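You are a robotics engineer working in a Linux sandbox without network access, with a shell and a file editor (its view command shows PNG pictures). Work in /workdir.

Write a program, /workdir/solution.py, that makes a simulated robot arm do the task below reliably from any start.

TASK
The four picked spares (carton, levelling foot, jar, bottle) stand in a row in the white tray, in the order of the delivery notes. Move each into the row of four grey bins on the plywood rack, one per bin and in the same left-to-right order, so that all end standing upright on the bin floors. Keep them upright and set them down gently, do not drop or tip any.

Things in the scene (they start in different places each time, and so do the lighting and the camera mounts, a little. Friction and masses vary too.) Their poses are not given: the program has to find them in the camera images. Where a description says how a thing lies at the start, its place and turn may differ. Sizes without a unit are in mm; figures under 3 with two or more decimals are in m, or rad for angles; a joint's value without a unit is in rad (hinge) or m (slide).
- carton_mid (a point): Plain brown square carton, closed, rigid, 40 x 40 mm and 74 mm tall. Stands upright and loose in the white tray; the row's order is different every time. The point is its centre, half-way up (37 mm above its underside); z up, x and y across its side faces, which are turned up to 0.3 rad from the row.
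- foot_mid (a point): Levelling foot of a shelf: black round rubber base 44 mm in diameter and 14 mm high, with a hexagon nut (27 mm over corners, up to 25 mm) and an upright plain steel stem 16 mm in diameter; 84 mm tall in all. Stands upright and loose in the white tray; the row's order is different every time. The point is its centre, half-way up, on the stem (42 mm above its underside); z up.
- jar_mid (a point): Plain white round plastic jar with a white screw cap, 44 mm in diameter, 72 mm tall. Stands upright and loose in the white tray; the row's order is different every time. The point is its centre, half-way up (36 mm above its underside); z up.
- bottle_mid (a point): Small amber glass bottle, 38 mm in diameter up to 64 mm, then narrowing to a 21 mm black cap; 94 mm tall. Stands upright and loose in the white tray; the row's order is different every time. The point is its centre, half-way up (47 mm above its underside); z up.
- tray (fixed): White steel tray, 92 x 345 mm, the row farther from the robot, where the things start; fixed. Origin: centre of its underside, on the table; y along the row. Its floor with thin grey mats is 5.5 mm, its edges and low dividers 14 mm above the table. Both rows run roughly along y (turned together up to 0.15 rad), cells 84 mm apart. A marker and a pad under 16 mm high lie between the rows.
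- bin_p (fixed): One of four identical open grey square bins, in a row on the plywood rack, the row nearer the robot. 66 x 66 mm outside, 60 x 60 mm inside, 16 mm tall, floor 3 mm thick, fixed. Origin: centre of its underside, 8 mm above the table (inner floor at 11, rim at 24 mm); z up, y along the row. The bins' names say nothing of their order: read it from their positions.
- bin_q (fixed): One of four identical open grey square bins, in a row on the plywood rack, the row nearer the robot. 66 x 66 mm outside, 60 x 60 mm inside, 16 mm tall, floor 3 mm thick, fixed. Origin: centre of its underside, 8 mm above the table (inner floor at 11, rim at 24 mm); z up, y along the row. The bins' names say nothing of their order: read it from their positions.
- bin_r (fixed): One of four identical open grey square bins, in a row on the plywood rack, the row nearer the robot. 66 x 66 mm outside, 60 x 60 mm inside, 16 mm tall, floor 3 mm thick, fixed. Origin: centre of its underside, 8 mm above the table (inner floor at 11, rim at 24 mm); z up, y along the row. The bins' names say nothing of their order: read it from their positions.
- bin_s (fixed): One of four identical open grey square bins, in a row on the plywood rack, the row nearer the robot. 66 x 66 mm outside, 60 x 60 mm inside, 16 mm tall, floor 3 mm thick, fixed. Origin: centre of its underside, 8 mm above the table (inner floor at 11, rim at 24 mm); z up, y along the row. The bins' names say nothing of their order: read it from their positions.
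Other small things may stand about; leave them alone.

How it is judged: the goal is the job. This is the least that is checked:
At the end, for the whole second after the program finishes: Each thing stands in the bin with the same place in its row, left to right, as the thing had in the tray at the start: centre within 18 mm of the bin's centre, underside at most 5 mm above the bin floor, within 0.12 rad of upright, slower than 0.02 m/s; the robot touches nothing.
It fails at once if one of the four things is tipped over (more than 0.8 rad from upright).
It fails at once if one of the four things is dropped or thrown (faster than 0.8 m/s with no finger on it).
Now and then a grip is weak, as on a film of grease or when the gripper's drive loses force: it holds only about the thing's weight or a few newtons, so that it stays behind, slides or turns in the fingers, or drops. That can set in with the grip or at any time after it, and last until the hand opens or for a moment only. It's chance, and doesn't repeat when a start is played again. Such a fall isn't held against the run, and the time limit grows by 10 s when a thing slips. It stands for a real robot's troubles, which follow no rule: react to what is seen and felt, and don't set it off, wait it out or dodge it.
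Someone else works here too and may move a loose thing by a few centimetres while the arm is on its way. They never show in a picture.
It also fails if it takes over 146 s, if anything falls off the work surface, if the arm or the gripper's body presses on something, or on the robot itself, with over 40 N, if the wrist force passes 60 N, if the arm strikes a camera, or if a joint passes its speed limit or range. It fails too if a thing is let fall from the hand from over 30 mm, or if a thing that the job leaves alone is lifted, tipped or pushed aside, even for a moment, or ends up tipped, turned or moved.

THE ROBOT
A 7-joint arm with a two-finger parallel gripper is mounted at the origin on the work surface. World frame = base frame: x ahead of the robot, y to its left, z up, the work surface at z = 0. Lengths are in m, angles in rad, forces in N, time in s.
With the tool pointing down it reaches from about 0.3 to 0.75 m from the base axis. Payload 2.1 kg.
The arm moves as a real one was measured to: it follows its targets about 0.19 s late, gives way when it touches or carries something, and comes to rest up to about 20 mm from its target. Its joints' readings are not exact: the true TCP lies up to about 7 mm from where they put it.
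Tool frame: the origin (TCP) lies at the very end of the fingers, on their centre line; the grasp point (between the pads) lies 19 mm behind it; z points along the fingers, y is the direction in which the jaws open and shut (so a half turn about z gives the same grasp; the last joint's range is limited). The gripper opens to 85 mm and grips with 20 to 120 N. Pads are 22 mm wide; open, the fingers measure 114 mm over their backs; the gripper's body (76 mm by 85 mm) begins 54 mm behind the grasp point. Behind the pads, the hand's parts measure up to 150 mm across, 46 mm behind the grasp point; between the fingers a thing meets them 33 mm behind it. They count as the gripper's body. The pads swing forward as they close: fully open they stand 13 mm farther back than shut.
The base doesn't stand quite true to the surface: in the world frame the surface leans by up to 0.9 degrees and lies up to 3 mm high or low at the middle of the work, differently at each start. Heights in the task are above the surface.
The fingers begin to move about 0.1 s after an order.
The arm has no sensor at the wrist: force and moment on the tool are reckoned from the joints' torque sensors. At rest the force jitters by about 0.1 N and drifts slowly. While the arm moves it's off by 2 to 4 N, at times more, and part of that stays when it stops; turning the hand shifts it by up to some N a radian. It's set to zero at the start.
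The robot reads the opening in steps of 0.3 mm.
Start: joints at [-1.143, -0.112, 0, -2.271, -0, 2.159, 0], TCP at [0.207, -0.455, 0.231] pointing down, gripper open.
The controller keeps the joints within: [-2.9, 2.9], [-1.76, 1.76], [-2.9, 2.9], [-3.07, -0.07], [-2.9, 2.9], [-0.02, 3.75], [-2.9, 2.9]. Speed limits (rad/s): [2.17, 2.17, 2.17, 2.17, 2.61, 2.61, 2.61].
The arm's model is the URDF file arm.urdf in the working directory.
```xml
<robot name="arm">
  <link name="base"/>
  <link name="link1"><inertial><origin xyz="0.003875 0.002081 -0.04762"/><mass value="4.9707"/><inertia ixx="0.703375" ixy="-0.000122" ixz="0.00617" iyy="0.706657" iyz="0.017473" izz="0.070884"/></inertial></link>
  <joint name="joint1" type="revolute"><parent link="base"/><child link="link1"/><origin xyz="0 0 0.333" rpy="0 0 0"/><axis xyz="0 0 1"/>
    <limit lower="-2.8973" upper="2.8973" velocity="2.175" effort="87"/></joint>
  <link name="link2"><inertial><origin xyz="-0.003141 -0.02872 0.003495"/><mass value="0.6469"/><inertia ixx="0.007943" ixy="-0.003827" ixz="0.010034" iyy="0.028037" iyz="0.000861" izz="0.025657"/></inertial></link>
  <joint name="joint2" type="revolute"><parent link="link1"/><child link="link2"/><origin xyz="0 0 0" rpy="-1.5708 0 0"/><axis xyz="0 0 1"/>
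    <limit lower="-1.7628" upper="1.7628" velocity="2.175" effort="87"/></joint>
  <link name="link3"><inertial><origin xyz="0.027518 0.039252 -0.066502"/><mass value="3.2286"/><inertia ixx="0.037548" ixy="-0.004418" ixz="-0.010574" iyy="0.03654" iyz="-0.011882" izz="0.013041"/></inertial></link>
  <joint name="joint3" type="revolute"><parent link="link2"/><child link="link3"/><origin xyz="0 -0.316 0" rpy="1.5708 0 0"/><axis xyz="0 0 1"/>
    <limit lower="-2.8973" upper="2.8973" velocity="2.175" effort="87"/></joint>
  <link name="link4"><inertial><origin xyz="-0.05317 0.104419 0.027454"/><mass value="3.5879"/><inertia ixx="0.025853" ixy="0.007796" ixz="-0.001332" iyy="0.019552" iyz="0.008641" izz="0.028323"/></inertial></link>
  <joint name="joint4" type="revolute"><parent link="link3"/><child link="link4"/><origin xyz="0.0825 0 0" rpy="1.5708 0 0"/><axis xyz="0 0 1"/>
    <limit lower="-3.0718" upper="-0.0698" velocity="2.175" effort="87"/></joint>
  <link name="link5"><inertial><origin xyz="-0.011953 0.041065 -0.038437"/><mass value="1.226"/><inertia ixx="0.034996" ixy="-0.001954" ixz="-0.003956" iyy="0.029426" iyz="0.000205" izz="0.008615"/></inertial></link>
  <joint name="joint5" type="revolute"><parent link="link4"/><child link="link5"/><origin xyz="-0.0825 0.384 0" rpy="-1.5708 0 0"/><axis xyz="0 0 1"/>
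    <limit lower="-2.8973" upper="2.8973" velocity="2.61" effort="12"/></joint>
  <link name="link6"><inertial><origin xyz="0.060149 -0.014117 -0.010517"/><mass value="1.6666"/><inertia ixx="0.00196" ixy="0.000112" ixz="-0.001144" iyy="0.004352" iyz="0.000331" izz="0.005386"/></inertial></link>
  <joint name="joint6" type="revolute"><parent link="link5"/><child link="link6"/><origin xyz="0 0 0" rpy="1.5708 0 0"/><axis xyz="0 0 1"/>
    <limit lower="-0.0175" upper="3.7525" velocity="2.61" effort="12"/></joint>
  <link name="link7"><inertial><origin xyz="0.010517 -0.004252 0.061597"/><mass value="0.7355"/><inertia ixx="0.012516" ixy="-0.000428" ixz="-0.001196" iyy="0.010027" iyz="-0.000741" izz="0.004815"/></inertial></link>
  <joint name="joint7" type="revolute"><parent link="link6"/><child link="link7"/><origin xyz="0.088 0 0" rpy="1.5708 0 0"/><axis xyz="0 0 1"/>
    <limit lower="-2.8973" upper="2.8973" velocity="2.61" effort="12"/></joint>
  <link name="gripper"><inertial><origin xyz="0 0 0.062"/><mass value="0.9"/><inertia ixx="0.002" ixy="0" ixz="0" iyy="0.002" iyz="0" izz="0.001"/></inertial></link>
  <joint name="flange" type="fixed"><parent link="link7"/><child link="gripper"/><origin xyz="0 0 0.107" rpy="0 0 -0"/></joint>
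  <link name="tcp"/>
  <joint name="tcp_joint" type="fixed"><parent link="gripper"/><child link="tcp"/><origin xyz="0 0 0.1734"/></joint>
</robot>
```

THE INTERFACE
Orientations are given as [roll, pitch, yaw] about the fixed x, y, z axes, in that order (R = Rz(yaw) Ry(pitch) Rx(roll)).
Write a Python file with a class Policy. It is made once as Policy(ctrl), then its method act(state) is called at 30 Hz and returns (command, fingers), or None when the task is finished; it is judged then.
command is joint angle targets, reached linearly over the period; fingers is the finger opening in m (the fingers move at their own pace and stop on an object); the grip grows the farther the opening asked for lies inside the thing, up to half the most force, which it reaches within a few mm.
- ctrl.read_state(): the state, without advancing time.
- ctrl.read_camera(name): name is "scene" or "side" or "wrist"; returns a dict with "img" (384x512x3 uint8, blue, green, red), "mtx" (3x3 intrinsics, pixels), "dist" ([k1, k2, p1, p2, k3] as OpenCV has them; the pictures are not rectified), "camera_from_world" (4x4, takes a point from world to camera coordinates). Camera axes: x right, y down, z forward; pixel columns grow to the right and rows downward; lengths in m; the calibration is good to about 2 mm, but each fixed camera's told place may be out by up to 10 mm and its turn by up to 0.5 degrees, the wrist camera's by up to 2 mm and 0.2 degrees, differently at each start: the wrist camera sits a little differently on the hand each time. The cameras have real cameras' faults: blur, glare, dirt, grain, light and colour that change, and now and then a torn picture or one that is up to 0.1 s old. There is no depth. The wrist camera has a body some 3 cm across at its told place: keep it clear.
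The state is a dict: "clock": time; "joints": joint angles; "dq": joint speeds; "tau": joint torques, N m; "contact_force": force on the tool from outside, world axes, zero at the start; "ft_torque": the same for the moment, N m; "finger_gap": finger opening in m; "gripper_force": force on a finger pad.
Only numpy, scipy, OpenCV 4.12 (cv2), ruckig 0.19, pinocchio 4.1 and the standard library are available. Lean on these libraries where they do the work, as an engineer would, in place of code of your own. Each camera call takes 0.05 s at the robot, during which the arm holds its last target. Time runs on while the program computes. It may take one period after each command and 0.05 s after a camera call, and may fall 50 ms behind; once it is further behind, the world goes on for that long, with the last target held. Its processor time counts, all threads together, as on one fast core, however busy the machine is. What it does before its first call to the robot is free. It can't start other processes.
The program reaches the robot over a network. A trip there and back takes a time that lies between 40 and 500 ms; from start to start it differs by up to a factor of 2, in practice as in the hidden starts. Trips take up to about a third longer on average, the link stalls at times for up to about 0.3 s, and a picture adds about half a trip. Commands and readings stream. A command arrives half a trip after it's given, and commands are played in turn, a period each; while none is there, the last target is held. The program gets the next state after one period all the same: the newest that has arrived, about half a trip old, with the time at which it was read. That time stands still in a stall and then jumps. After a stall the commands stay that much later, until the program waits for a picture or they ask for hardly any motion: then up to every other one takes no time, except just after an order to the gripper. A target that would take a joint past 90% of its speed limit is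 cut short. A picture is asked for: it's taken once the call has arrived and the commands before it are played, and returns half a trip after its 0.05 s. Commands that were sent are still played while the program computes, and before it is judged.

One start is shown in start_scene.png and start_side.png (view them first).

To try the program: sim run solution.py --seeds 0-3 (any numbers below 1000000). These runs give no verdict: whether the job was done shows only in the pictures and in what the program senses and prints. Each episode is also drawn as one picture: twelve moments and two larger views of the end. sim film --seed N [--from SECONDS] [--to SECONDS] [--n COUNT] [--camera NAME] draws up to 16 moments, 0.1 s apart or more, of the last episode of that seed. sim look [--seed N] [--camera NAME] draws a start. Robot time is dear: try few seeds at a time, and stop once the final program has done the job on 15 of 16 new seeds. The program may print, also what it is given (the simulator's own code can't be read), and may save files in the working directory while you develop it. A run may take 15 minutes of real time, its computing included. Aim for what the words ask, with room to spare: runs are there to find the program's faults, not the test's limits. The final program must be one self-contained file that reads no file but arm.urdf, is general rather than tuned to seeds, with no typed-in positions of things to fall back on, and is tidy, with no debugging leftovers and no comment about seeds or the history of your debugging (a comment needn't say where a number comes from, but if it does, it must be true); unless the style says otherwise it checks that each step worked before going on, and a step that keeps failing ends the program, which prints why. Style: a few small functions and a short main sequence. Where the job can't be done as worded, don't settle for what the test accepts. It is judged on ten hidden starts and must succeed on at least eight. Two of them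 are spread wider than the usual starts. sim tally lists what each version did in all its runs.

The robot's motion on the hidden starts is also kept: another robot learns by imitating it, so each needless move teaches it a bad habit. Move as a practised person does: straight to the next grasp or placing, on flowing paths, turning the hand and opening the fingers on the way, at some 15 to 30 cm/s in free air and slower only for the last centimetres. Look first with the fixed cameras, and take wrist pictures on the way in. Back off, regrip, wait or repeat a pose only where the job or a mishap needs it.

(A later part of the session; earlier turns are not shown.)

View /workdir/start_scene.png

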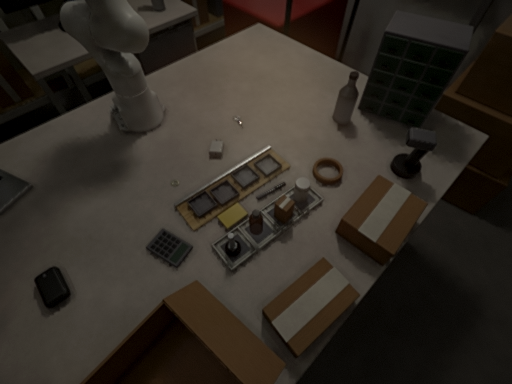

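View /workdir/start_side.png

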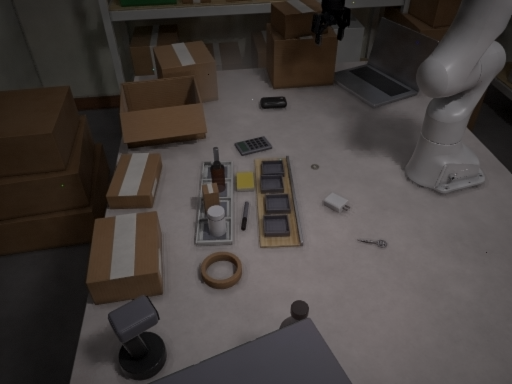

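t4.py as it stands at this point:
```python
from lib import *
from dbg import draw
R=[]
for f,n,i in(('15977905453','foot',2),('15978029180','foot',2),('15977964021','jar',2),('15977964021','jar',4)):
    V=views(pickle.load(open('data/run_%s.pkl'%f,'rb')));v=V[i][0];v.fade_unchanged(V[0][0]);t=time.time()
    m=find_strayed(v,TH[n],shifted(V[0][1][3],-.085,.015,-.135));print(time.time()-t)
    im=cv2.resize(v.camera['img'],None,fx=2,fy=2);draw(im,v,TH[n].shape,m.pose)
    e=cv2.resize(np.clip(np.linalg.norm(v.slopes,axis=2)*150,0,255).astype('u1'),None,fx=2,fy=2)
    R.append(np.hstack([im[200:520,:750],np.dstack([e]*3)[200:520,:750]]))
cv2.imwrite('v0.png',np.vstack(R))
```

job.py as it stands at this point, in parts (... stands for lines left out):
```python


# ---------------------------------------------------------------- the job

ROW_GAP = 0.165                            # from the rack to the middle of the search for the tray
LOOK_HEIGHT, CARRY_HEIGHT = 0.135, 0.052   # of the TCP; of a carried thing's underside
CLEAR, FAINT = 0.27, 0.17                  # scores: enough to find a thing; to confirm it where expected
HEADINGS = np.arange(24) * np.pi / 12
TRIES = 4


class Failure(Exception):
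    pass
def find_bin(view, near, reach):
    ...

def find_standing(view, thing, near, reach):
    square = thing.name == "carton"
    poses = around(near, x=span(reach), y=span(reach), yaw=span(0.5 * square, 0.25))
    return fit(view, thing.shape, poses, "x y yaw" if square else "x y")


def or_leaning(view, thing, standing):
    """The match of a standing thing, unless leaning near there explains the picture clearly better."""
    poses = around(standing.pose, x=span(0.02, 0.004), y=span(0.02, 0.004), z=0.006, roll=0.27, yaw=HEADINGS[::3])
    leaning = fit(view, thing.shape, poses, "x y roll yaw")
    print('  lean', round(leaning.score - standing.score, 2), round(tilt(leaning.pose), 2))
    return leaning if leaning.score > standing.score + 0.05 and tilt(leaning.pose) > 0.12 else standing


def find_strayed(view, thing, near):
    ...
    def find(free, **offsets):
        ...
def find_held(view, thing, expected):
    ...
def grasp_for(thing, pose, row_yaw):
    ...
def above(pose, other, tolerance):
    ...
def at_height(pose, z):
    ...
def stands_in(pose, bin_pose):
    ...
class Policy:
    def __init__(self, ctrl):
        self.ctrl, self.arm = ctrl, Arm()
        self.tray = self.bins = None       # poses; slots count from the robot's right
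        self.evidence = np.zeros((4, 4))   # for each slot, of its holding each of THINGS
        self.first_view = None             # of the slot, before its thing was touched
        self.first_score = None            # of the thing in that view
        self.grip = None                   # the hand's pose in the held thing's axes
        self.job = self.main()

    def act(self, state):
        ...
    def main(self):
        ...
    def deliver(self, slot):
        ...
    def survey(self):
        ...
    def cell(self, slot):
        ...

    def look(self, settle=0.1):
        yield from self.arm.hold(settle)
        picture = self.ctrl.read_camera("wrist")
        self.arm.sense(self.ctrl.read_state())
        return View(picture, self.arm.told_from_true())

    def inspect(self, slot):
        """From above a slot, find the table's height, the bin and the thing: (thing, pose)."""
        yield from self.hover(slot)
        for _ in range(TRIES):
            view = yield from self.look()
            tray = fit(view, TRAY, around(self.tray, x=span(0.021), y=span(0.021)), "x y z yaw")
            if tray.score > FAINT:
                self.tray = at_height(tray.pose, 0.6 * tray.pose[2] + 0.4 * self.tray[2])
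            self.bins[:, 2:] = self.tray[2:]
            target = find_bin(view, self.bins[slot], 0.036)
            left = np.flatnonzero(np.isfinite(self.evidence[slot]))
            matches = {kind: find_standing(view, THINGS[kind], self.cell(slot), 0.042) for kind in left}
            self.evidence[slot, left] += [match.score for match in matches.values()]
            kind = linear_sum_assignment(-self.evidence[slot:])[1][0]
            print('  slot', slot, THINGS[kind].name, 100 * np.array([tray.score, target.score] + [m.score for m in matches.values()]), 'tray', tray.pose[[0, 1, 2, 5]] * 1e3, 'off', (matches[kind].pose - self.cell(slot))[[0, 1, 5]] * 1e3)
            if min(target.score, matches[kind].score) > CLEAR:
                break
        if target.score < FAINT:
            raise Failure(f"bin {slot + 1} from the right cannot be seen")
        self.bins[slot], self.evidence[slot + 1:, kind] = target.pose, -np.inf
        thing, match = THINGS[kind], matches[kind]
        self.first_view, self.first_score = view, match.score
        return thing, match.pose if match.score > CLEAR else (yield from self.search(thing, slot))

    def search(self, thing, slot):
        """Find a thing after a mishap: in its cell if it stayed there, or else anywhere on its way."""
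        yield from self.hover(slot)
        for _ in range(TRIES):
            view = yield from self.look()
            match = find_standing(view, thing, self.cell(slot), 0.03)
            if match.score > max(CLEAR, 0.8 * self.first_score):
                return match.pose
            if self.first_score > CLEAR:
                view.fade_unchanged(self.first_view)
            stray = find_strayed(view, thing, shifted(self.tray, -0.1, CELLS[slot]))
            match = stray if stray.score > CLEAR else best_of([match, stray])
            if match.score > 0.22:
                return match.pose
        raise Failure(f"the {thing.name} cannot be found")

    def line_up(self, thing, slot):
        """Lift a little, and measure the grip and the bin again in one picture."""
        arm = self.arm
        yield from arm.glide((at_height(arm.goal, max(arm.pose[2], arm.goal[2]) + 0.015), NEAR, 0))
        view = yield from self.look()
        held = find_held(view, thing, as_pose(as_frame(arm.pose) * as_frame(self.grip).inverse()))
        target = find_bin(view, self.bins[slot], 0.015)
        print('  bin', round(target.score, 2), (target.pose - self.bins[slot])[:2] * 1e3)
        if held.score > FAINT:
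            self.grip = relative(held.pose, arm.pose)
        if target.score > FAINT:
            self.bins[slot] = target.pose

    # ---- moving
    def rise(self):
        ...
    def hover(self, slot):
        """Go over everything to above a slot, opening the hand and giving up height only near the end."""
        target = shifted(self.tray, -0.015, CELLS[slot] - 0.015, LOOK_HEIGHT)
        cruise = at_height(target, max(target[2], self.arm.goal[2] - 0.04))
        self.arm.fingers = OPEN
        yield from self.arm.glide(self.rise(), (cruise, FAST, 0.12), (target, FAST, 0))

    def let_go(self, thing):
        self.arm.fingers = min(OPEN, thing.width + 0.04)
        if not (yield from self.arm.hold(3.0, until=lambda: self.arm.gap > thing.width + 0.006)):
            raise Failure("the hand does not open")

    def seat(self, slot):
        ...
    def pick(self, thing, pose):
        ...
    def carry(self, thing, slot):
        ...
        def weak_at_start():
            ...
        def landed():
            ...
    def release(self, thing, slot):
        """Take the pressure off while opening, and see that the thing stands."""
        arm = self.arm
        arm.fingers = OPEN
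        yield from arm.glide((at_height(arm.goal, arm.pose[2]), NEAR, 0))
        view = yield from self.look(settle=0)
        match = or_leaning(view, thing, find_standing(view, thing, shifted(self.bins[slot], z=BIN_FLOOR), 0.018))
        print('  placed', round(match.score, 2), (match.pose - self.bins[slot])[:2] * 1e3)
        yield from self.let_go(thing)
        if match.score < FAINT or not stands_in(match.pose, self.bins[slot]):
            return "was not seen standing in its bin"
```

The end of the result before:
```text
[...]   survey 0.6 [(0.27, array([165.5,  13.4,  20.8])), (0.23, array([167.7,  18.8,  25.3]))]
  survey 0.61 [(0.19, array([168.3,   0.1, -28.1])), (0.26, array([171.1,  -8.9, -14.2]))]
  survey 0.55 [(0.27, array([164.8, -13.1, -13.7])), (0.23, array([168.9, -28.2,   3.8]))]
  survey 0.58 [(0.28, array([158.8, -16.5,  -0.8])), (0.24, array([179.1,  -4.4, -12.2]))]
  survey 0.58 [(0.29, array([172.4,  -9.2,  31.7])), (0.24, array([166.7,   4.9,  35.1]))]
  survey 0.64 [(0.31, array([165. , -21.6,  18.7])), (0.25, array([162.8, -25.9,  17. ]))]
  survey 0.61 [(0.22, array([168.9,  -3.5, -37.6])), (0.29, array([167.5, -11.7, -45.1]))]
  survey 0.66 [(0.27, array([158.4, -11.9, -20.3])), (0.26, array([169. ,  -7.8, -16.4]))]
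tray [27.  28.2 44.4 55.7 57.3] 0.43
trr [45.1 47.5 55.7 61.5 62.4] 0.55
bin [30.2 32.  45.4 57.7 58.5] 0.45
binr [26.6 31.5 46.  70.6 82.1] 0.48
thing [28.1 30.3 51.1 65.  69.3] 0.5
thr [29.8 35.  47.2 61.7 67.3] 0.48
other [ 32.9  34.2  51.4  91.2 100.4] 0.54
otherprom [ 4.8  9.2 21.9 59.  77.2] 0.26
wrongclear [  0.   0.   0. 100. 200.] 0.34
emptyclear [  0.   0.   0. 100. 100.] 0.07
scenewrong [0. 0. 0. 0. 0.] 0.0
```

```bash
cd /workdir; python3 - <<'E'
def sub(a,b):
    global s
    assert a in s,a
    s=s.replace(a,b)
def between(a,b,new):
    global s
    i=s.index(a);j=s.index(b,i);s=s[:i]+new+s[j:]
s=open('job.py').read()
between("CLEAR, FAINT =","HEADINGS","FAINT = 0.19                               # least score of a match where one is expected\n")
between("    def inspect","    def line_up",'''    def inspect(self, slot):
        """From above a slot, find its bin and its thing: (thing, pose). If unclear, shift the view."""
        for x, y in VIEWPOINTS:
            self.lookout = shifted(self.tray, x, CELLS[slot] + y, LOOK_HEIGHT)
            yield from self.hover()
            view = yield from self.look()
            self.update_tray(view)
            target = find_bin(view, self.bins[slot], 0.036)
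            kind, match = self.identify(view, slot, 0.042 if (x, y) == VIEWPOINTS[0] else 0.07)
            print('  slot', slot, THINGS[kind].name, 100 * np.array([target.score, match.score, match.rival]), 'tray', self.tray[[0, 1, 2, 5]] * 1e3, 'off', (match.pose - self.cell(slot))[[0, 1, 5]] * 1e3)
            if match.clear and target.score > FAINT:
                self.bins[slot], self.evidence[slot + 1:, kind] = target.pose, -np.inf
                self.first_view, self.first_score = view, match.score
                return THINGS[kind], match.pose
        raise Failure(f"{'bin' if match.clear else 'thing'} {slot + 1} from the right cannot be made out")

    def update_tray(self, view):
        """Fit the tray, whose size in the picture gives the table's height."""
        tray = fit(view, TRAY, around(self.tray, x=span(0.021), y=span(0.021)), "x y z yaw")
        if tray.clear:
            self.tray = at_height(tray.pose, 0.6 * tray.pose[2] + 0.4 * self.tray[2])
            self.bins[:, 2:] = self.tray[2:]

    def identify(self, view, slot, reach):
        """Which of the remaining things is in a slot, on all the evidence so far, and its match."""
        left = np.flatnonzero(np.isfinite(self.evidence[slot]))
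        matches = {kind: find_standing(view, THINGS[kind], self.cell(slot), reach) for kind in left}
        self.evidence[slot, left] += [match.score - match.rival for match in matches.values()]
        kind = linear_sum_assignment(-self.evidence[slot:])[1][0]
        return kind, matches[kind]

    def search(self, thing, slot):
        """Find a thing after a mishap: in its cell if it stayed there, or else where the view has changed."""
        yield from self.hover()
        for _ in range(TRIES):
            view = yield from self.look()
            stayed = find_standing(view, thing, self.cell(slot), 0.042)
            print('  stayed', round(stayed.score, 2), round(stayed.rival, 2))
            if stayed.clear and stayed.score > 0.75 * self.first_score:
                return stayed.pose
            view.fade_unchanged(self.first_view)
            strayed = find_strayed(view, thing, shifted(self.tray, -0.1, CELLS[slot]))
            if stayed.clear and stayed.score > strayed.score - 0.08 and lies(strayed.pose):
                return stayed.pose
            if strayed.score > (0.35 if lies(strayed.pose) else FAINT):
                return strayed.pose
        raise Failure(f"the {thing.name} cannot be found")

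''')
between("    def hover","    def let_go",'''    def hover(self):
        """Go over everything to the lookout, opening the hand and giving up height mostly near the end."""
        cruise = at_height(self.lookout, max(self.lookout[2], self.arm.goal[2] - 0.04))
        self.arm.fingers = OPEN
        yield from self.arm.glide(self.rise(), (cruise, FAST, 0.12), (self.lookout, FAST, 0))

''')
sub("FAINT = 0.19 ","VIEWPOINTS = (-0.015, -0.015), (-0.015, -0.05), (-0.055, -0.035), (-0.04, 0.01)   # of the TCP, from a cell\nFAINT = 0.19 ")
sub("        self.first_view = None             # of the slot, before its thing was touched","        self.lookout = None                # the hand's pose for viewing the present slot\n        self.first_view = None             # from there, before the thing was touched")
sub("if match.score < FAINT or not stands_in(","if not stands_in(")
sub("leaning.score > standing.score + 0.05","leaning.score > standing.score + 0.07")
open('job.py','w').write(s)
E
OMP_NUM_THREADS=1 python3 t4.py
cat vis.py arm.py job.py devwrap.py > dev.py; (sim run dev.py --seeds 28-29; sim run dev.py --seeds 31;  sim run dev.py --seeds 34-39) > o.txt; grep -v 'low\|drawn\|printed\|survey' o.txt | cut -c1-120
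```

```text
  strayed 0.47 [ 566.8 -107.6    4.4   -0.    -0.   -61.1] 0.47 [ 568.  -107.2    7.    -2.7   -0.  6204.4]
2.33355975151062
  strayed 0.25 [ 402.8 -216.7   12.8    0.    -0.    47.2] 0.38 [ 422.  -218.4   13.   314.8   -0.  4655.7]
2.4782605171203613
  strayed 0.24 [ 533.3 -117.     3.2    0.    -0.  -114.7] 0.46 [ 545.7 -131.3   21.  1315.7   -0.  4529.8]
2.5546793937683105
  strayed 0.24 [ 522.5 -116.2    2.     0.    -0.  -312.8] 0.45 [ 545.7 -131.7   21.  1324.    -0.  4519.2]
2.4036777019500732
seed 28: ran (30.45 s, 0.42 s of it while the program computed)
  peaks (forces smoothed over 0.04 s; joint_speed as a share of its limit): {'wrist_N': 8.02, 'joint_speed': 0.51}
    log 17925084343
      slot 0 bottle [50.2 29.5 17.6] tray [ 637.8   49.2    1.9 -144.4] off [10.3  5.4  0. ]
      moved 0.45 0.45 [ 0.4 -0.5]
      down [ 0.8 -0.2 -1.7 -1.5 -1.7  0.4] goal -10.7 F [-0.1  0.3  3.1] 61 60
      placed 0.35 [1.7 0.1]
      slot 1 foot [50.9 29.7 16.6] tray [ 637.8   49.6    1.5 -141.6] off [0.5 6.  0. ]
      moved 0.32 0.32 [-0.4 -0.5]
      down [ 1.6  0.2 -2.1 -1.3 -1.7  1.5] goal -12.4 F [-1.9  0.5  5. ] 59 58
      placed 0.19 [2.  1.5]
      slot 2 jar [45.8 55.3 29.8] tray [ 638.1   49.9    2.4 -141.7] off [-5.3  5.4  0. ]
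      moved 0.39 0.39 [-0.4 -0.1]
      down [ 1.5  0.5 -1.7 -1.6 -1.   1.4] goal -11.6 F [-2.5 -0.3  3.5] 62 61
      placed 0.44 [0.5 2.2]
      slot 3 carton [53.  40.9 21.5] tray [ 638.4   49.9    2.9 -144. ] off [ -1.9  -4.6 285.9]
      moved 0.42 0.42 [-0.1  0. ]
      down [ 0.7  0.5 -1.6 -1.8 -1.8  1.4] goal -10.7 F [-5.9 -0.5 11. ] 62 60
      placed 0.38 [-0.3  1. ]
    All four things stand in their bins.
seed 29: ran (28.65 s, 0.31 s of it while the program computed)
  peaks (forces smoothed over 0.04 s; joint_speed as a share of its limit): {'wrist_N': 6.72, 'joint_speed': 0.57}
    log 17925111785
      slot 0 bottle [40.3 50.1 18.4] tray [670.8 -48.8   2.4 -70.1] off [-4.7  8.5  0. ]
      moved 0.41 0.42 [ 0.4 -1. ]
      down [ 0.2 -0.2 -0.2 -2.5 -2.5  0.4] goal -7.4 F [-0.5 -2.4  5.2] 61 60
      placed 0.44 [ 1.8 -2. ]
      slot 1 carton [35.1 51.6 22.9] tray [671.2 -48.2   3.4 -69.3] off [   2.5    3.1 -122. ]
      moved 0.49 0.49 [-0.1 -0.1]
      down [ 0.6 -0.  -0.9 -2.1 -2.   0.6] goal -8.2 F [-0.6 -2.8  7. ] 61 60
      placed 0.48 [1.9 0.2]
      slot 2 jar [35.9 51.2 26.4] tray [671.9 -47.9   3.1 -68.4] off [7.9 1.5 0. ]
      moved 0.42 0.42 [ 0.1 -0.7]
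      down [ 1.   0.1 -0.7 -1.9 -1.6  1.7] goal -9.1 F [ 1.2 -1.2  3.9] 61 38
      placed 0.54 [1.4 1.6]
      slot 3 foot [39.3 29.5 10.2] tray [671.9 -47.4   3.1 -69.9] off [ 8.9 -4.7  0. ]
      moved 0.24 0.24 [ 0.6 -0.1]
      down [ 0.8  0.2 -1.4 -2.4  0.5  1.7] goal -9.9 F [ 0.8 -2.6  3.6] 59 58
      placed 0.16 [-0.3 -3. ]
    All four things stand in their bins.
2 run
seed 31: ran (29.22 s, 0.34 s of it while the program computed)
  peaks (forces smoothed over 0.04 s; joint_speed as a share of its limit): {'wrist_N': 9.25, 'joint_speed': 0.52}
    log 18003970853
      slot 0 carton [34.9 43.3 21. ] tray [644.1   0.4   1.7 -21.5] off [  1.   -5.1 120.3]
      moved 0.46 0.46 [-0.3  0.7]
      down [ 1.1 -0.4 -2.6 -2.3 -3.   1. ] goal -10.7 F [-1.3  0.1  5.3] 61 60
      placed 0.35 [1.3 1.4]
      slot 1 jar [35.1 51.1 25.9] tray [643.9   1.4   1.8 -15.6] off [ 7.9 -7.7  0. ]
      moved 0.44 0.43 [0.1 0.6]
      down [ 1.4 -0.1 -2.3 -1.8 -2.6  0.6] goal -13.2 F [-2.  -0.   5.5] 62 61
      placed 0.4 [2.2 1.4]
      slot 2 foot [32.3 29.2 16.9] tray [643.3   1.9   2.2 -14.2] off [2.2 1.9 0. ]
      moved 0.35 0.35 [-0.6  0.7]
      down [ 0.5  0.1 -3.3 -1.7 -1.1  1.8] goal -10.7 F [-1.8 -1.3  5.1] 59 58
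      placed 0.27 [2.4 1.6]
      slot 3 bottle [35.1 42.5 22.7] tray [643.3   1.9   2.2 -12.5] off [-2.4  3.2  0. ]
      moved 0.49 0.49 [-0.1  0. ]
      down [ 0.6  0.3 -2.8 -1.9 -0.9  1.9] goal -10.7 F [-1.8 -1.5  3. ] 60 60
      placed 0.4 [2.  0.6]
    All four things stand in their bins.
1 run
seed 34: ran (28.12 s, 0.36 s of it while the program computed)
  peaks (forces smoothed over 0.04 s; joint_speed as a share of its limit): {'wrist_N': 8.1, 'joint_speed': 0.48}
    log 18080282057
      slot 0 foot [47.6 41.8 20.1] tray [606.8  31.1  -2.4  43.2] off [-2.2  1.2  0. ]
      moved 0.39 0.39 [-0.   0.2]
      down [ 1.1 -0.2 -0.1 -1.7 -1.7  0.4] goal -8.2 F [0.5 1.  3.1] 59 58
      placed 0.29 [ 1.6 -0.8]
      slot 1 jar [47.9 57.6 29.4] tray [606.9  32.   -3.9  42.6] off [-2.9  0.2  0. ]
      moved 0.41 0.41 [0.1 0. ]
      down [ 1.3 -0.   0.3 -1.4 -1.6  0.4] goal -8.2 F [-1.2 -0.1  4.1] 61 61
      placed 0.51 [0.7 0.5]
      slot 2 carton [44.8 57.1 26.9] tray [606.8  32.3  -3.3  41.9] off [  -9.6    4.4 -273.7]
      moved 0.52 0.53 [-0.3  0.4]
      down [ 1.4  0.4  0.3 -1.2 -2.3  1.2] goal -7.4 F [-1.1  0.9  2.8] 61 60
      placed 0.59 [ 0.7 -0.1]
      slot 3 bottle [45.7 51.3 21.2] tray [606.5  32.3  -3.   38. ] off [-6.7 -0.6  0. ]
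      moved 0.44 0.44 [0.  0.8]
      down [ 0.4  0.2  0.1 -1.3 -1.3  1.7] goal -6.6 F [0.3 1.1 3.2] 61 39
      placed 0.48 [1.1 0.8]
    All four things stand in their bins.
seed 35: ran (28.75 s, 0.38 s of it while the program computed)
  peaks (forces smoothed over 0.04 s; joint_speed as a share of its limit): {'wrist_N': 7.87, 'joint_speed': 0.54}
    log 18080366098
      slot 0 jar [48.6 44.4 30.9] tray [657.8  88.1   0.  132.2] off [ 0.6 -3.8  0. ]
      moved 0.46 0.46 [ 2.3 -1.3]
      down [ 0.8 -0.1  0.2 -2.2 -2.1  0.9] goal -7.4 F [-2.1  1.4  3.2] 61 39
      placed 0.46 [ 1.  -1.6]
      slot 1 carton [51.9 51.4 28.1] tray [657.8  88.9  -0.6 129.2] off [   8.6    8.1 -256.4]
      moved 0.54 0.54 [ 0.5 -0. ]
      down [ 1.2 -0.1 -0.3 -2.1 -3.4  1.1] goal -9.9 F [-2.3 -0.5  3.8] 61 60
      placed 0.53 [ 1.6 -0.9]
      slot 2 foot [40.  35.5 12.1] tray [658.2  89.2  -0.8 131.4] off [3.6 4.5 0. ]
      moved 0.35 0.35 [ 0.2 -0.1]
      down [ 1.4  0.4 -0.9 -1.7 -1.5  1.9] goal -11.6 F [-1.7  0.9  2.9] 59 58
      placed 0.31 [1.9 2. ]
      slot 3 bottle [50.5 52.1 18.6] tray [657.4  89.3  -0.2 125.7] off [-6.9  3.1  0. ]
      moved 0.48 0.48 [ 0.4 -0.5]
      down [ 0.3  0.2 -0.3 -2.2 -0.5  1.9] goal -7.4 F [-2.7 -1.2  4.3] 60 60
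      placed 0.44 [1.7 0.5]
    All four things stand in their bins.
seed 36: ran (29.52 s, 0.32 s of it while the program computed)
  peaks (forces smoothed over 0.04 s; joint_speed as a share of its limit): {'wrist_N': 11.52, 'joint_speed': 0.5}
    log 18080273848
      slot 0 carton [49.8 60.8 28.6] tray [600.6  88.9   0.6 -37.2] off [  -0.8   -0.6 -237.8]
      moved 0.57 0.57 [0.6 0. ]
      down [-0.5  0.4  1.6 -1.3 -1.4  1.3] goal -9.1 F [-2.6  0.6  5.5] 61 60
      placed 0.63 [ 1.4 -1.3]
      slot 1 jar [50.  54.3 27. ] tray [600.8  89.6  -1.4 -32.5] off [ 9.4 -0.5  0. ]
      moved 0.38 0.38 [0.  0.2]
      down [ 0.1  0.4  1.2 -1.5  0.5  1.7] goal -9.1 F [-3.3  0.5  3.7] 62 61
      placed 0.42 [2.8 0.7]
      slot 2 bottle [47.8 50.1 24.2] tray [600.5  89.6  -0.9 -32.7] off [8.3 5.1 0. ]
      moved 0.49 0.49 [ 0.6 -0.1]
      down [ 0.   0.1  1.1 -1.7  0.1  1.7] goal -4.9 F [-2.6  1.9  4.2] 60 60
      placed 0.45 [ 3.  -0.7]
      slot 3 foot [49.  42.1 17.5] tray [600.6  89.7  -0.9 -33. ] off [8.4 6.  0. ]
      moved 0.35 0.35 [ 0.2 -0.7]
      down [-0.1  0.1  3.5 -2.8  1.3  1.9] goal -4.1 F [-3.3  0.6  3.5] 59 58
      placed 0.34 [ 1.7 -0.8]
    All four things stand in their bins.
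seed 37: ran (27.93 s, 0.38 s of it while the program computed)
  peaks (forces smoothed over 0.04 s; joint_speed as a share of its limit): {'wrist_N': 7.23, 'joint_speed': 0.53}
    log 18080432426
      slot 0 bottle [45.7 54.8 20.9] tray [659.6 -84.8  -0.8  60.6] off [-7.9  4.2  0. ]
      moved 0.47 0.47 [ 0.5 -0.4]
      down [ 0.9 -0.6  0.2 -3.8 -3.7  0.2] goal -9.1 F [1.2 0.7 3. ] 61 41
      placed 0.53 [ 2.1 -2.1]
      slot 1 jar [46.2 51.2 34.5] tray [659.4 -84.9  -0.4  57.2] off [-8.8 -1.1  0. ]
      moved 0.41 0.41 [-0.9  1.8]
      down [ 1.2 -0.3  0.3 -2.8 -2.6  0.3] goal -9.1 F [-1.8  2.4  3.2] 61 42
      placed 0.57 [0.6 0.4]
      slot 2 foot [43.9 32.6 18.7] tray [659.3 -84.6  -1.5  57.7] off [-3.2  1.3  0. ]
      moved 0.34 0.34 [-0.1  1.4]
      down [ 0.3  0.1 -0.3 -1.9 -0.7  0.3] goal -6.6 F [-0.2  1.7  2.6] 59 58
      placed 0.25 [1.  1.8]
      slot 3 carton [44.8 65.4 28.3] tray [659.  -84.1  -1.6  54.9] off [  -3.    -7.4 -237.1]
      moved 0.58 0.58 [-0.1  0.9]
      down [ 1.   0.2  0.1 -1.9 -2.5  0.8] goal -7.4 F [-1.8  2.8  7.4] 61 60
      placed 0.64 [1.2 0. ]
    All four things stand in their bins.
seed 38: ran (28.76 s, 0.32 s of it while the program computed)
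  peaks (forces smoothed over 0.04 s; joint_speed as a share of its limit): {'wrist_N': 8.02, 'joint_speed': 0.57}
    log 18147837593
      slot 0 carton [50.7 57.4 25.2] tray [682.3  36.    1.5  35.1] off [   0.8    3.7 -122.7]
      moved 0.52 0.52 [-0.2 -0.3]
      down [ 1.  -0.3 -1.5 -2.7 -3.5  0.7] goal -9.1 F [-4.3  2.1 10.3] 62 60
      placed 0.53 [1.5 0.6]
      slot 1 jar [46.2 50.9 30.8] tray [682.1  36.4   1.2  35.6] off [-5.4 -1.9  0. ]
      moved 0.46 0.46 [0.2 0.6]
      down [ 1.1  0.  -2.1 -3.1 -2.5  0.4] goal -10.7 F [-1.1  1.   3.2] 61 41
      placed 0.55 [1.1 3.2]
      slot 2 foot [51.8 42.9 22.4] tray [682.   36.6   1.2  34.4] off [0.4 7.1 0. ]
      moved 0.42 0.42 [-0.1 -0.5]
      down [ 1.4  0.4 -2.2 -3.  -1.7  1.6] goal -12.4 F [-0.5 -0.1  2.6] 59 58
      placed 0.31 [2.7 2.1]
      slot 3 bottle [38.  43.7 21.2] tray [681.5  37.3   1.3  34.2] off [-6.4  5.3  0. ]
      moved 0.45 0.45 [0.  0.2]
      down [ 0.4  0.3 -1.6 -3.3 -0.2  1.7] goal -8.2 F [0.5 0.7 3.3] 61 60
      placed 0.36 [0.5 0.9]
    All four things stand in their bins.
seed 39: ran (28.42 s, 0.36 s of it while the program computed)
  peaks (forces smoothed over 0.04 s; joint_speed as a share of its limit): {'wrist_N': 8.46, 'joint_speed': 0.56}
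    log 18153591256
      slot 0 bottle [49.4 39.8 22.2] tray [676.7 -12.4   0.2 -63.8] off [ 5.9 -0.9  0. ]
      moved 0.47 0.47 [-0.9  0.5]
      down [ 0.3 -0.1 -2.  -2.  -1.2  0.5] goal -8.2 F [0.5 1.4 4. ] 61 61
      placed 0.39 [1.5 0.3]
      slot 1 jar [52.6 54.  25.1] tray [676.7 -11.9   0.7 -61.5] off [4.8 5.6 0. ]
      moved 0.44 0.44 [0.3 0.6]
      down [ 1.3 -0.  -2.1 -2.1 -2.4  0.6] goal -9.9 F [-2.4  2.7  6.2] 62 61
      placed 0.45 [2. 2.]
      slot 2 carton [49.  54.3 26.3] tray [676.6 -11.3   1.1 -62.4] off [  5.2  -1.5 -78.2]
      moved 0.56 0.56 [-0.1 -0.3]
      down [ 1.1  0.2 -2.5 -1.7 -3.   0.9] goal -10.7 F [-0.2  1.5  2.6] 61 33
      placed 0.52 [1.1 1.1]
      slot 3 foot [50.4 46.5 17.4] tray [676.4 -11.3   1.7 -65.1] off [1.2 5.4 0. ]
      moved 0.43 0.43 [ 0.4 -0.3]
      down [ 0.9  0.4 -2.6 -2.  -1.5  1.8] goal -10.7 F [-1.2 -0.7  3.1] 59 58
      placed 0.44 [2.1 1.9]
    All four things stand in their bins.
6 run
```

```bash
cd /workdir; python3 - <<'E'
s=open('vis.py').read()
s=s.replace("self.rival < 0.72 * self.score","self.rival < 0.86 * self.score - 0.04")
open('vis.py','w').write(s)
s=open('job.py').read()
i=s.index("def has_moved");j=s.index("def or_leaning")
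s=s[:i]+'''def has_moved(view, thing, pose):
    there = view.scores(thing.shape, around(pose, x=span(0.004, 0.001), y=span(0.004, 0.001))).max()
    anywhere = fit(view, thing.shape, around(pose, x=span(0.036), y=span(0.036)), "x y")
    print('  moved', round(there, 2), round(anywhere.score, 2), (anywhere.pose - pose)[:2] * 1e3)
    return anywhere.score > there + 0.06 and not above(anywhere.pose, pose, 0.005)


'''+s[j:]
open('job.py','w').write(s)
E
cat > tamper.py <<'E'
_g = np.random.default_rng()
def _insp(s, slot):
    t, p = yield from _P.inspect(s, slot)
    a = _g.uniform(0, 6.28); d = np.array([np.cos(a), np.sin(a)])
    if slot == 0: p = shifted(p, *(.022 * d)); print('INJECT thing', 22 * d)
    if slot == 1: s.bins[1] = shifted(s.bins[1], *(.012 * d / abs(d).max())); print('INJECT bin', d)
    return t, p
Policy.inspect = _insp
def _tamper(s, st, r):
    if not hasattr(s, '_at'):
        s._at = _g.uniform(.0, .12); s._k = _g.integers(2, 4); s._done = 0; print('drop at', s._k, s._at)
    if s._done == 0 and st['gripper_force'] > 20:
        p = relative(s.cell(s._k), s.arm.goal)
        if abs(p[1]) < .035 and p[0] < -s._at and p[2] > .06: s._done = 1; s._g = st['finger_gap']
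    if 1 <= s._done < 6: s._done += 1; return r[0], s._g + .005
    return r
E
cat vis.py arm.py job.py devwrap.py tamper.py > devdrop.py; sim run devdrop.py --seeds 40-44 | cut -c1-130 | grep -v 'printed\|survey'
```

```text
seed 40: ran (53.89 s, 2.42 s of it while the program computed)
  peaks (forces smoothed over 0.04 s; joint_speed as a share of its limit): {'wrist_N': 13.6, 'joint_speed': 0.68}
    log 18365802010
    drop at 2 0.02042909397273087
      slot 0 jar [46.6 60.4 39.2] tray [ 677.7    9.7   -1.5 -134.3] off [-2.3 -1.   0. ]
    INJECT thing [17.5 13.3]
      low [ 0.7 -0.1  0.6 -2.4 -1.7  0.3] [-0.3 -0.9 -1.7]
      moved 0.08 0.41 [-19.1 -10.8]
    The jar is not where it was seen.
      stayed 0.57 0.29
      low [ 0.6  0.5  0.6 -2.6 -2.   1.4] [ 2.2 -0.5  0.1]
      moved 0.5 0.53 [-0.3  0.1]
      down [ 0.1  0.   2.  -1.8 -0.7  0.5] goal -5.7 F [-1.7  0.1  4.5] 61 61
      placed 0.58 [-0.2 -0.7]
      slot 1 bottle [43.7 46.9 19.7] tray [ 678.    10.1   -1.2 -132. ] off [-7.1 -3.8  0. ]
    INJECT bin [0.5 0.9]
      low [ 0.1  0.7 -0.2 -2.9  1.   1.4] [-0.6 -1.9 -0.7]
      moved 0.44 0.44 [ 0.2 -0.1]
      down [ 0.1 -0.   1.2 -2.  -0.5  1.5] goal -6.6 F [ 0.2 -1.8  3.9] 61 60
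      placed 0.48 [ 1.2 -0.6]
      slot 2 carton [45.6 58.9 24.2] tray [ 678.1   10.6   -1.9 -134.6] off [  -2.6   -2.8 -124.2]
      low [ 0.5  0.2  0.3 -3.2  0.4  0.4] [ 0.7 -1.4 -0.2]
      moved 0.56 0.58 [0.5 0.8]
      down [ 39.8  -5.5  41.4  -2.9   1.2 -30.7] goal 41.0 F [-0.2 -1.5 -0.7] 0 0
    The carton slipped out of the fingers.
      stayed 0.26 0.2
      strayed 0.35 [ 614.3   71.6    2.2    0.     0.  -303.1] 0.66 [ 553.7   78.4   25.1 1775.6    0.  1264.1]
      low [ 1.5  0.   2.8 -5.8 -1.5  1.8] [ 0.6 -2.5  0.3]
      down [-1.3  0.   9.3 -3.7 -3.2 -0.2] goal 1.7 F [1.  2.1 9. ] 61 60
    The carton slid in the fingers or did not land as expected.
      held 0.45 0.48 [-0.3  0.3  2.3  0.   0.   0. ] [  0.5   8.2   2.  148.2   0.    0. ]
      bin 0.14 [ 4.6 13.9]
      down [ 0.7  0.2 11.5 -3.1 -4.3  1.4] goal -7.4 F [-3.   0.8  7.4] 61 60
      lean 0.11 0.35
      placed 0.34 [-4.4  5.4]
    The carton was not seen standing in its bin.
      stayed 0.26 0.19
      strayed 0.28 [524.3  77.1  -3.7   0.    0.  -58.8] 0.47 [ 511.7   91.3   25.1 1291.9    0.    69.9]
      low [ 1.6  0.4  0.5 -5.4 -1.4  2.8] [ 0.7 -2.2 -1.1]
      down [ 0.6  0.   5.  -0.6 -2.7 -0.5] goal -6.8 F [-1.1  1.2  4.5] 59 59
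      placed 0.36 [2.6 4.2]
      slot 3 foot [43.9 37.4 16.8] tray [ 678.3   11.1   -2.4 -134.2] off [-4.  -6.1  0. ]
      low [-0.1  0.6 -0.1 -6.6  0.1  2.5] [ 0.9  0.3 -0.7]
      moved 0.39 0.41 [0.1 2.3]
      down [ 0.5  0.2  1.2 -4.5 -0.6  2.5] goal -8.2 F [-0.9 -1.8  2.7] 59 58
      placed 0.39 [1.1 1.4]
    All four things stand in their bins.
seed 41: ran (43.59 s, 1.42 s of it while the program computed)
  peaks (forces smoothed over 0.04 s; joint_speed as a share of its limit): {'wrist_N': 19.8, 'joint_speed': 0.54}
    log 18365780580
    drop at 3 0.04071357325634018
      slot 0 bottle [51.5 56.9 21.3] tray [630.9 140.    2.2  92.3] off [-8.3 -2.6  0. ]
    INJECT thing [-21.6   4. ]
      low [ 0.9  0.6  2.8 -2.4 -6.   1.1] [-1.7 -1.3 -1.1]
      moved 0.13 0.51 [20.5 -3.2]
    The bottle is not where it was seen.
      stayed 0.57 0.22
      low [ 0.3 -0.  -0.3 -2.2  0.2  0.4] [-1.4 -0.6 -1.4]
      moved 0.49 0.52 [ 0.7 -0.4]
      down [ 0.2  0.1 -0.5 -1.7 -1.2  0.4] goal -8.2 F [-1.6 -2.8  3. ] 61 60
      placed 0.52 [2.2 0.4]
      slot 1 foot [49.6 37.9 24.2] tray [631.  140.2   2.9  95.9] off [ 1.2 -1.   0. ]
    INJECT bin [-1. -0.]
      low [-0.1  0.6 -0.4 -2.5  1.1  1.5] [-1.  -2.  -2.9]
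      moved 0.37 0.38 [-0.   0.5]
      down [ 2.1  0.5 11.3 -1.3 -5.2  1.6] goal -4.9 F [-2.6 -1.9  8. ] 60 58
    The foot slid in the fingers or did not land as expected.
      held 0.23 0.3 [-0.5  0.  -0.2  0.   0.   0. ] [ 1.5 -3.  -5.9  3.4 -0.   0. ]
      bin 0.24 [11.1 -0. ]
      down [-0.1  0.2 -7.  -0.5  1.6  1.1] goal -16.6 F [-1.6 -0.2  3.2] 59 59
      placed 0.3 [-0.3  2.2]
      slot 2 carton [51.3 57.9 28. ] tray [630.9 140.8   2.6  95.4] off [   5.7    8.2 -203.1]
      low [-0.1  0.4 -0.1 -6.1 -0.5  1.8] [-1.  -3.8 -1.4]
      moved 0.37 0.4 [0.3 0.4]
      down [ 0.8  0.6 -0.4 -3.3 -2.6  2.1] goal -9.1 F [-4.5 -2.8  9. ] 61 32
      placed 0.49 [0.7 0.6]
      slot 3 jar [49.6 50.1 27.3] tray [630.8 141.3   2.2  93. ] off [7.  2.4 0. ]
      low [-0.1  0.3 -0.5 -6.3  0.1  2. ] [-1.1 -1.  -2. ]
      moved 0.36 0.39 [-0.5  0.3]
      down [ 35.9   6.2  44.6  -0.9 -10.5   2.5] goal 39.6 F [ 0.4 -0.8  2.2] 4 0
    The jar slipped out of the fingers.
      stayed 0.3 0.24
      strayed 0.31 [551.6 261.6  13.9   0.    0.  -63.4] 0.49 [ 526.9  248.1   23.2 1189.5    0.  1651. ]
      low [ 0.4 -0.3 -0.1 -4.1  3.7  1.9] [-0.7 -3.  -1.5]
      down [-0.1  0.6  2.1  1.6 -3.  -0.1] goal -5.4 F [-1.3 -2.8  4.5] 61 60
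      placed 0.36 [-0.2 -0.9]
    All four things stand in their bins.
seed 42: ran (58.28 s, 2.33 s of it while the program computed)
  peaks (forces smoothed over 0.04 s; joint_speed as a share of its limit): {'wrist_N': 18.43, 'joint_speed': 0.58}
    log 18365779734
    drop at 2 0.03481460847157314
      slot 0 bottle [57.5 42.7 22.1] tray [672.1 -36.6   0.4  54.5] off [3.3 3.4 0. ]
    INJECT thing [21.7 -3.4]
      low [ 1.9 -1.3 12.6 -7.7 -7.   1.9] [ 1.3 -2.2  1. ]
      moved 0.09 0.44 [-20.9   1. ]
    The bottle is not where it was seen.
      stayed 0.39 0.21
      low [-0.2 -0.9 -0.2 -6.4  0.9  1. ] [ 2.  -0.8 -0.7]
      moved 0.41 0.43 [ 0.2 -0.2]
      down [ 0.5 -0.  -0.4 -5.3 -1.4  1.5] goal -9.9 F [ 0.3 -2.1  4.6] 61 60
      placed 0.51 [1.2 0.4]
      slot 1 carton [56.2 56.1 25.2] tray [672.  -36.    1.   55.8] off [  0.6  -8.7 133.7]
    INJECT bin [0. 1.]
      low [ 0.4  0.5 -0.7 -5.8  0.8  2.7] [ 2.1 -3.1  0.9]
      moved 0.47 0.49 [-0.1 -0.4]
      down [ 1.5 -0.4 11.4 -5.5 -6.   2.3] goal -4.9 F [-0.  -1.8  7.2] 61 59
    The carton slid in the fingers or did not land as expected.
      held 0.4 0.44 [-1.7 -0.1  0.3  0.   0.   0. ] [-0.5 -1.2 -4.2 27.4  0.   0. ]
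      bin 0.11 [-0.6 10.1]
      down [-0.1 -0.2 11.5 -4.8 -0.1  2.9] goal 3.4 F [ 0.1 -0.4  7.9] 61 60
      lean -0.02 0.25
      placed 0.37 [-6.1 16.4]
    The carton was not seen standing in its bin.
      stayed 0.27 0.19
      strayed 0.32 [ 521.9 -102.     1.2    0.     0.    97.8] 0.57 [ 507.1  -90.1   34.  1447.3    0.   142. ]
      low [  5.   -1.   13.4  -8.6 -10.1   0.7] [ 0.6 -1.2  9.3]
      down [ 2.  -0.2 12.6 -8.1 -1.9  1.3] goal 1.7 F [-2.5 -3.3 11.8] 59 58
    The carton slid in the fingers or did not land as expected.
      held 0.33 0.38 [1.8 0.1 0.8 0.  0.  0. ] [  0.9   7.2  -1.4 245.8  -0.    0. ]
      bin 0.04 [ 1.2 -3.9]
      down [-0.8  0.4 13.5 -2.3 -0.6  0.1] goal 4.3 F [-0.6 -4.6  8.6] 59 59
      lean 0.06 0.23
      placed 0.2 [-7.5 13.9]
      slot 2 foot [51.8 41.5 20.4] tray [672.  -35.7   1.2  55. ] off [-5.7 -8.   0. ]
      low [ 0.2  0.2 -0.4 -5.5  0.8  1.4] [ 2.  -1.7 -2. ]
      moved 0.38 0.4 [ 0.4 -0.8]
      down [39.9  1.8 42.  -5.  -0.1  1.5] goal 41.0 F [ 2.  -0.6 -0.2] 0 0
    The foot slipped out of the fingers.
      stayed 0.11 0.1
      strayed 0.14 [544.8  15.7   1.6   0.    0.  -59.4] 0.4 [ 578.    -0.4   22.2 1192.1    0.  4807.8]
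      low [ 1.8  0.2  0.5 -3.2  2.1  0.3] [ 0.6 -0.7  0.1]
      down [ -1.1  -0.8 111.9 -19.3  -3.3 -20.5] goal 97.7 F [-0.9 -4.   0.6] 58 9
    The foot slid in the fingers or did not land as expected.
      held 0.22 0.28 [ 0.8  0.  -7.8  0.   0.   0. ] [ -0.4  20.7  -4.9 258.6   0.    0. ]
      bin 0.08 [ 7.4 18.2]
      down [ 0.8 -0.1  4.2 -5.  -1.4  0.8] goal -1.6 F [-1.2 -4.9  2.7] 59 59
      placed 0.43 [1.4 2.6]
      slot 3 jar [52.5 52.5 24.9] tray [671.7 -36.3   0.9  48.5] off [6.3 4.1 0. ]
      low [-0.2  0.2 -0.1 -2.4  0.5  0.8] [ 2.5 -1.8 -0. ]
      moved 0.49 0.51 [ 0.4 -0.3]
      down [ 1.1  0.2 -0.3 -1.6 -1.   1.6] goal -9.1 F [-0.2 -1.   4.1] 61 61
      placed 0.5 [0.7 0.3]
    All four things stand in their bins.
seed 43: ran (44.27 s, 1.52 s of it while the program computed)
  peaks (forces smoothed over 0.04 s; joint_speed as a share of its limit): {'wrist_N': 14.75, 'joint_speed': 0.68}
    log 18365788091
    drop at 2 0.07663797151377093
      slot 0 jar [54.  62.5 33. ] tray [657.6  58.9   1.8 112.6] off [2.2 4.8 0. ]
    INJECT thing [-3.6 21.7]
      low [ 0.9  0.   0.5 -3.1 -2.   0. ] [ 0.  -0.7 -0.9]
      moved 0.27 0.38 [  6.5 -21.5]
    The jar is not where it was seen.
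      stayed 0.62 0.35
      low [ 0.5 -0.4  0.9 -3.1 -1.9  0.3] [-1.1  0.3  0.3]
      moved 0.53 0.53 [0.2 0.1]
      down [ 1.2 -0.2 -0.3 -2.7 -2.3  0.6] goal -10.7 F [-1.9  1.9  2.6] 61 61
      placed 0.53 [0.9 1.3]
      slot 1 foot [48.2 42.5 17.2] tray [657.3  59.1   2.7 111.7] off [2.3 7.5 0. ]
    INJECT bin [0.3 1. ]
      low [ 0.2 -0.8 -0.5 -3.4  0.5  0.3] [0.6 0.4 0. ]
      moved 0.39 0.41 [-0.2 -0.7]
      down [ 2.3 -0.8 11.2 -3.7 -7.7  0.9] goal -3.2 F [-3.1 -0.1  7.1] 59 58
    The foot slid in the fingers or did not land as expected.
      held 0.24 0.29 [-0.6  0.  -0.8  0.   0.   0. ] [ 0.6 -0.8 -5.1 26.9 -0.   0. ]
      bin 0.3 [ -2.  -12.4]
      down [ 1.4 -0.2 -2.3 -3.2 -2.   1.6] goal -10.7 F [-1.8 -0.6  4.6] 59 58
      placed 0.4 [2.1 0.9]
      slot 2 bottle [47.4 54.5 22.4] tray [656.9  59.7   3.1 108.8] off [ 2.9 -0.9  0. ]
      low [-1.5  0.6  1.3 -5.   1.4  1.1] [-0.5 -0.7  1.4]
      moved 0.49 0.5 [ 0.4 -0.4]
      down [18.   3.  43.5 -3.3 -1.6  2. ] goal 37.9 F [-2.8 -0.5  0.1] 0 0
    The bottle slipped out of the fingers.
      stayed 0.2 0.17
      strayed 0.19 [639.  105.1   1.2   0.    0.  242.2] 0.48 [ 558.3   76.8   24.1 1491.7    0.  1781.5]
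      low [ 0.4 -0.3  0.4 -3.5 -1.2  0.4] [-4.6 -1.2 -0.1]
      down [ 0.1  0.1 -2.4 -1.1 -3.3  0.5] goal -7.4 F [-1.4 -1.7  2.9] 61 61
      placed 0.21 [ 3.4 -4.2]
      slot 3 carton [49.5 72.  36.9] tray [656.6  60.2   2.8 108. ] off [  6.9  -5.2 265.1]
      low [-0.   0.6  0.2 -5.5  0.2  3.2] [-1.5  0.1 -1.1]
      moved 0.56 0.61 [-0.6  0.2]
      down [ 0.7  0.8 -0.8 -3.  -2.9  2.1] goal -12.4 F [-2.5  0.8  5. ] 61 33
      placed 0.54 [ 0.2 -0.3]
    All four things stand in their bins.
seed 44: ran (38.05 s, 0.38 s of it while the program computed)
  peaks (forces smoothed over 0.04 s; joint_speed as a share of its limit): {'wrist_N': 28.0, 'joint_speed': 0.52}
    log 18468606763
    drop at 3 0.002259860439458534
      slot 0 bottle [54.2 50.7 23.3] tray [627.9  59.1   0.  134.8] off [3.7 1.  0. ]
    INJECT thing [11.6 18.7]
      low [-0.  -0.4 -0.5 -2.6  0.1 -0.3] [ 0.8 -0.7 -0.3]
      moved 0.12 0.43 [ -8.8 -21.2]
    The bottle is not where it was seen.
      stayed 0.51 0.22
      low [-0.2 -0.9 -0.3 -2.7  0.   0. ] [ 0.4 -0.1 -1.2]
      moved 0.5 0.52 [-0.3 -0.2]
      down [ 0.5 -0.1 -1.4 -2.5 -2.   0.4] goal -8.2 F [-0.5 -0.8  2.6] 60 60
      placed 0.46 [-0.3  1.3]
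      slot 1 jar [53.5 57.4 30.7] tray [627.2  59.7   0.9 139.6] off [-7.   8.7  0. ]
    INJECT bin [ 0.9 -0.4]
      low [ 0.2 -0.8 -0.5 -3.1  0.1  0.3] [ 0.6 -1.9  0.5]
      moved 0.52 0.54 [-0.3  0.3]
      down [ 1.4 -0.2 11.7 -3.4 -6.8  0.8] goal -2.4 F [-1.  -0.7  7.9] 62 61
    The jar slid in the fingers or did not land as expected.
      held 0.54 0.53 [-1.4 -0.3 -4.2  0.   0.   0. ] [  0.3  -2.9  -8.8 -16.5   0.    0. ]
      bin 0.25 [-13.    3.6]
      down [ 1.4  0.2 -5.5 -2.5 -1.6  1.8] goal -11.6 F [-0.5 -1.4  3.3] 62 61
      placed 0.56 [0.8 1.8]
      slot 2 foot [51.4 33.7 17.1] tray [627.3  60.    0.6 139.2] off [-7.8  8.3  0. ]
      low [ 0.5 -0.7 -0.3 -4.   0.7  0.5] [ 0.1 -2.7 -0.1]
      moved 0.32 0.35 [0.4 1. ]
      down [ 0.4  0.5 -2.5 -2.2  1.1  1.8] goal -14.9 F [-0.4 -1.8  2.6] 47 47
      placed 0.22 [-0.   3.1]
      slot 3 carton [48.6 58.6 30.6] tray [627.3  60.8   0.6 138.6] off [  9.3  -1.5 168.9]
      low [ 0.1  0.3 -0.2 -4.3  0.4  1.8] [-0.5 -1.  -0.9]
      moved 0.54 0.56 [-0.4  0.4]
      down [55.6  8.4 40.7 -3.2  1.4 57.6] goal 41.0 F [-0.6 -0.9  0.8] 0 0
    The carton slipped out of the fingers.
      stayed 0.67 0.3
      low [ 0.8  0.5  1.2 -4.  -1.5  2.1] [-0.5 -1.1  1. ]
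      moved 0.51 0.52 [-0.9  0.7]
      down [ 1.1  0.4 -0.3 -1.9 -2.2  1.6] goal -7.4 F [-1.7 -2.2  5.9] 61 31
      placed 0.59 [0.4 1.8]
    All four things stand in their bins.
seed 40 drawn, picture: /workdir/pics/film_51_40.png
seed 41 drawn, picture: /workdir/pics/film_51_41.png
seed 42 drawn, picture: /workdir/pics/film_51_42.png
seed 43 drawn, picture: /workdir/pics/film_51_43.png
seed 44 drawn, picture: /workdir/pics/film_51_44.png
5 run
```

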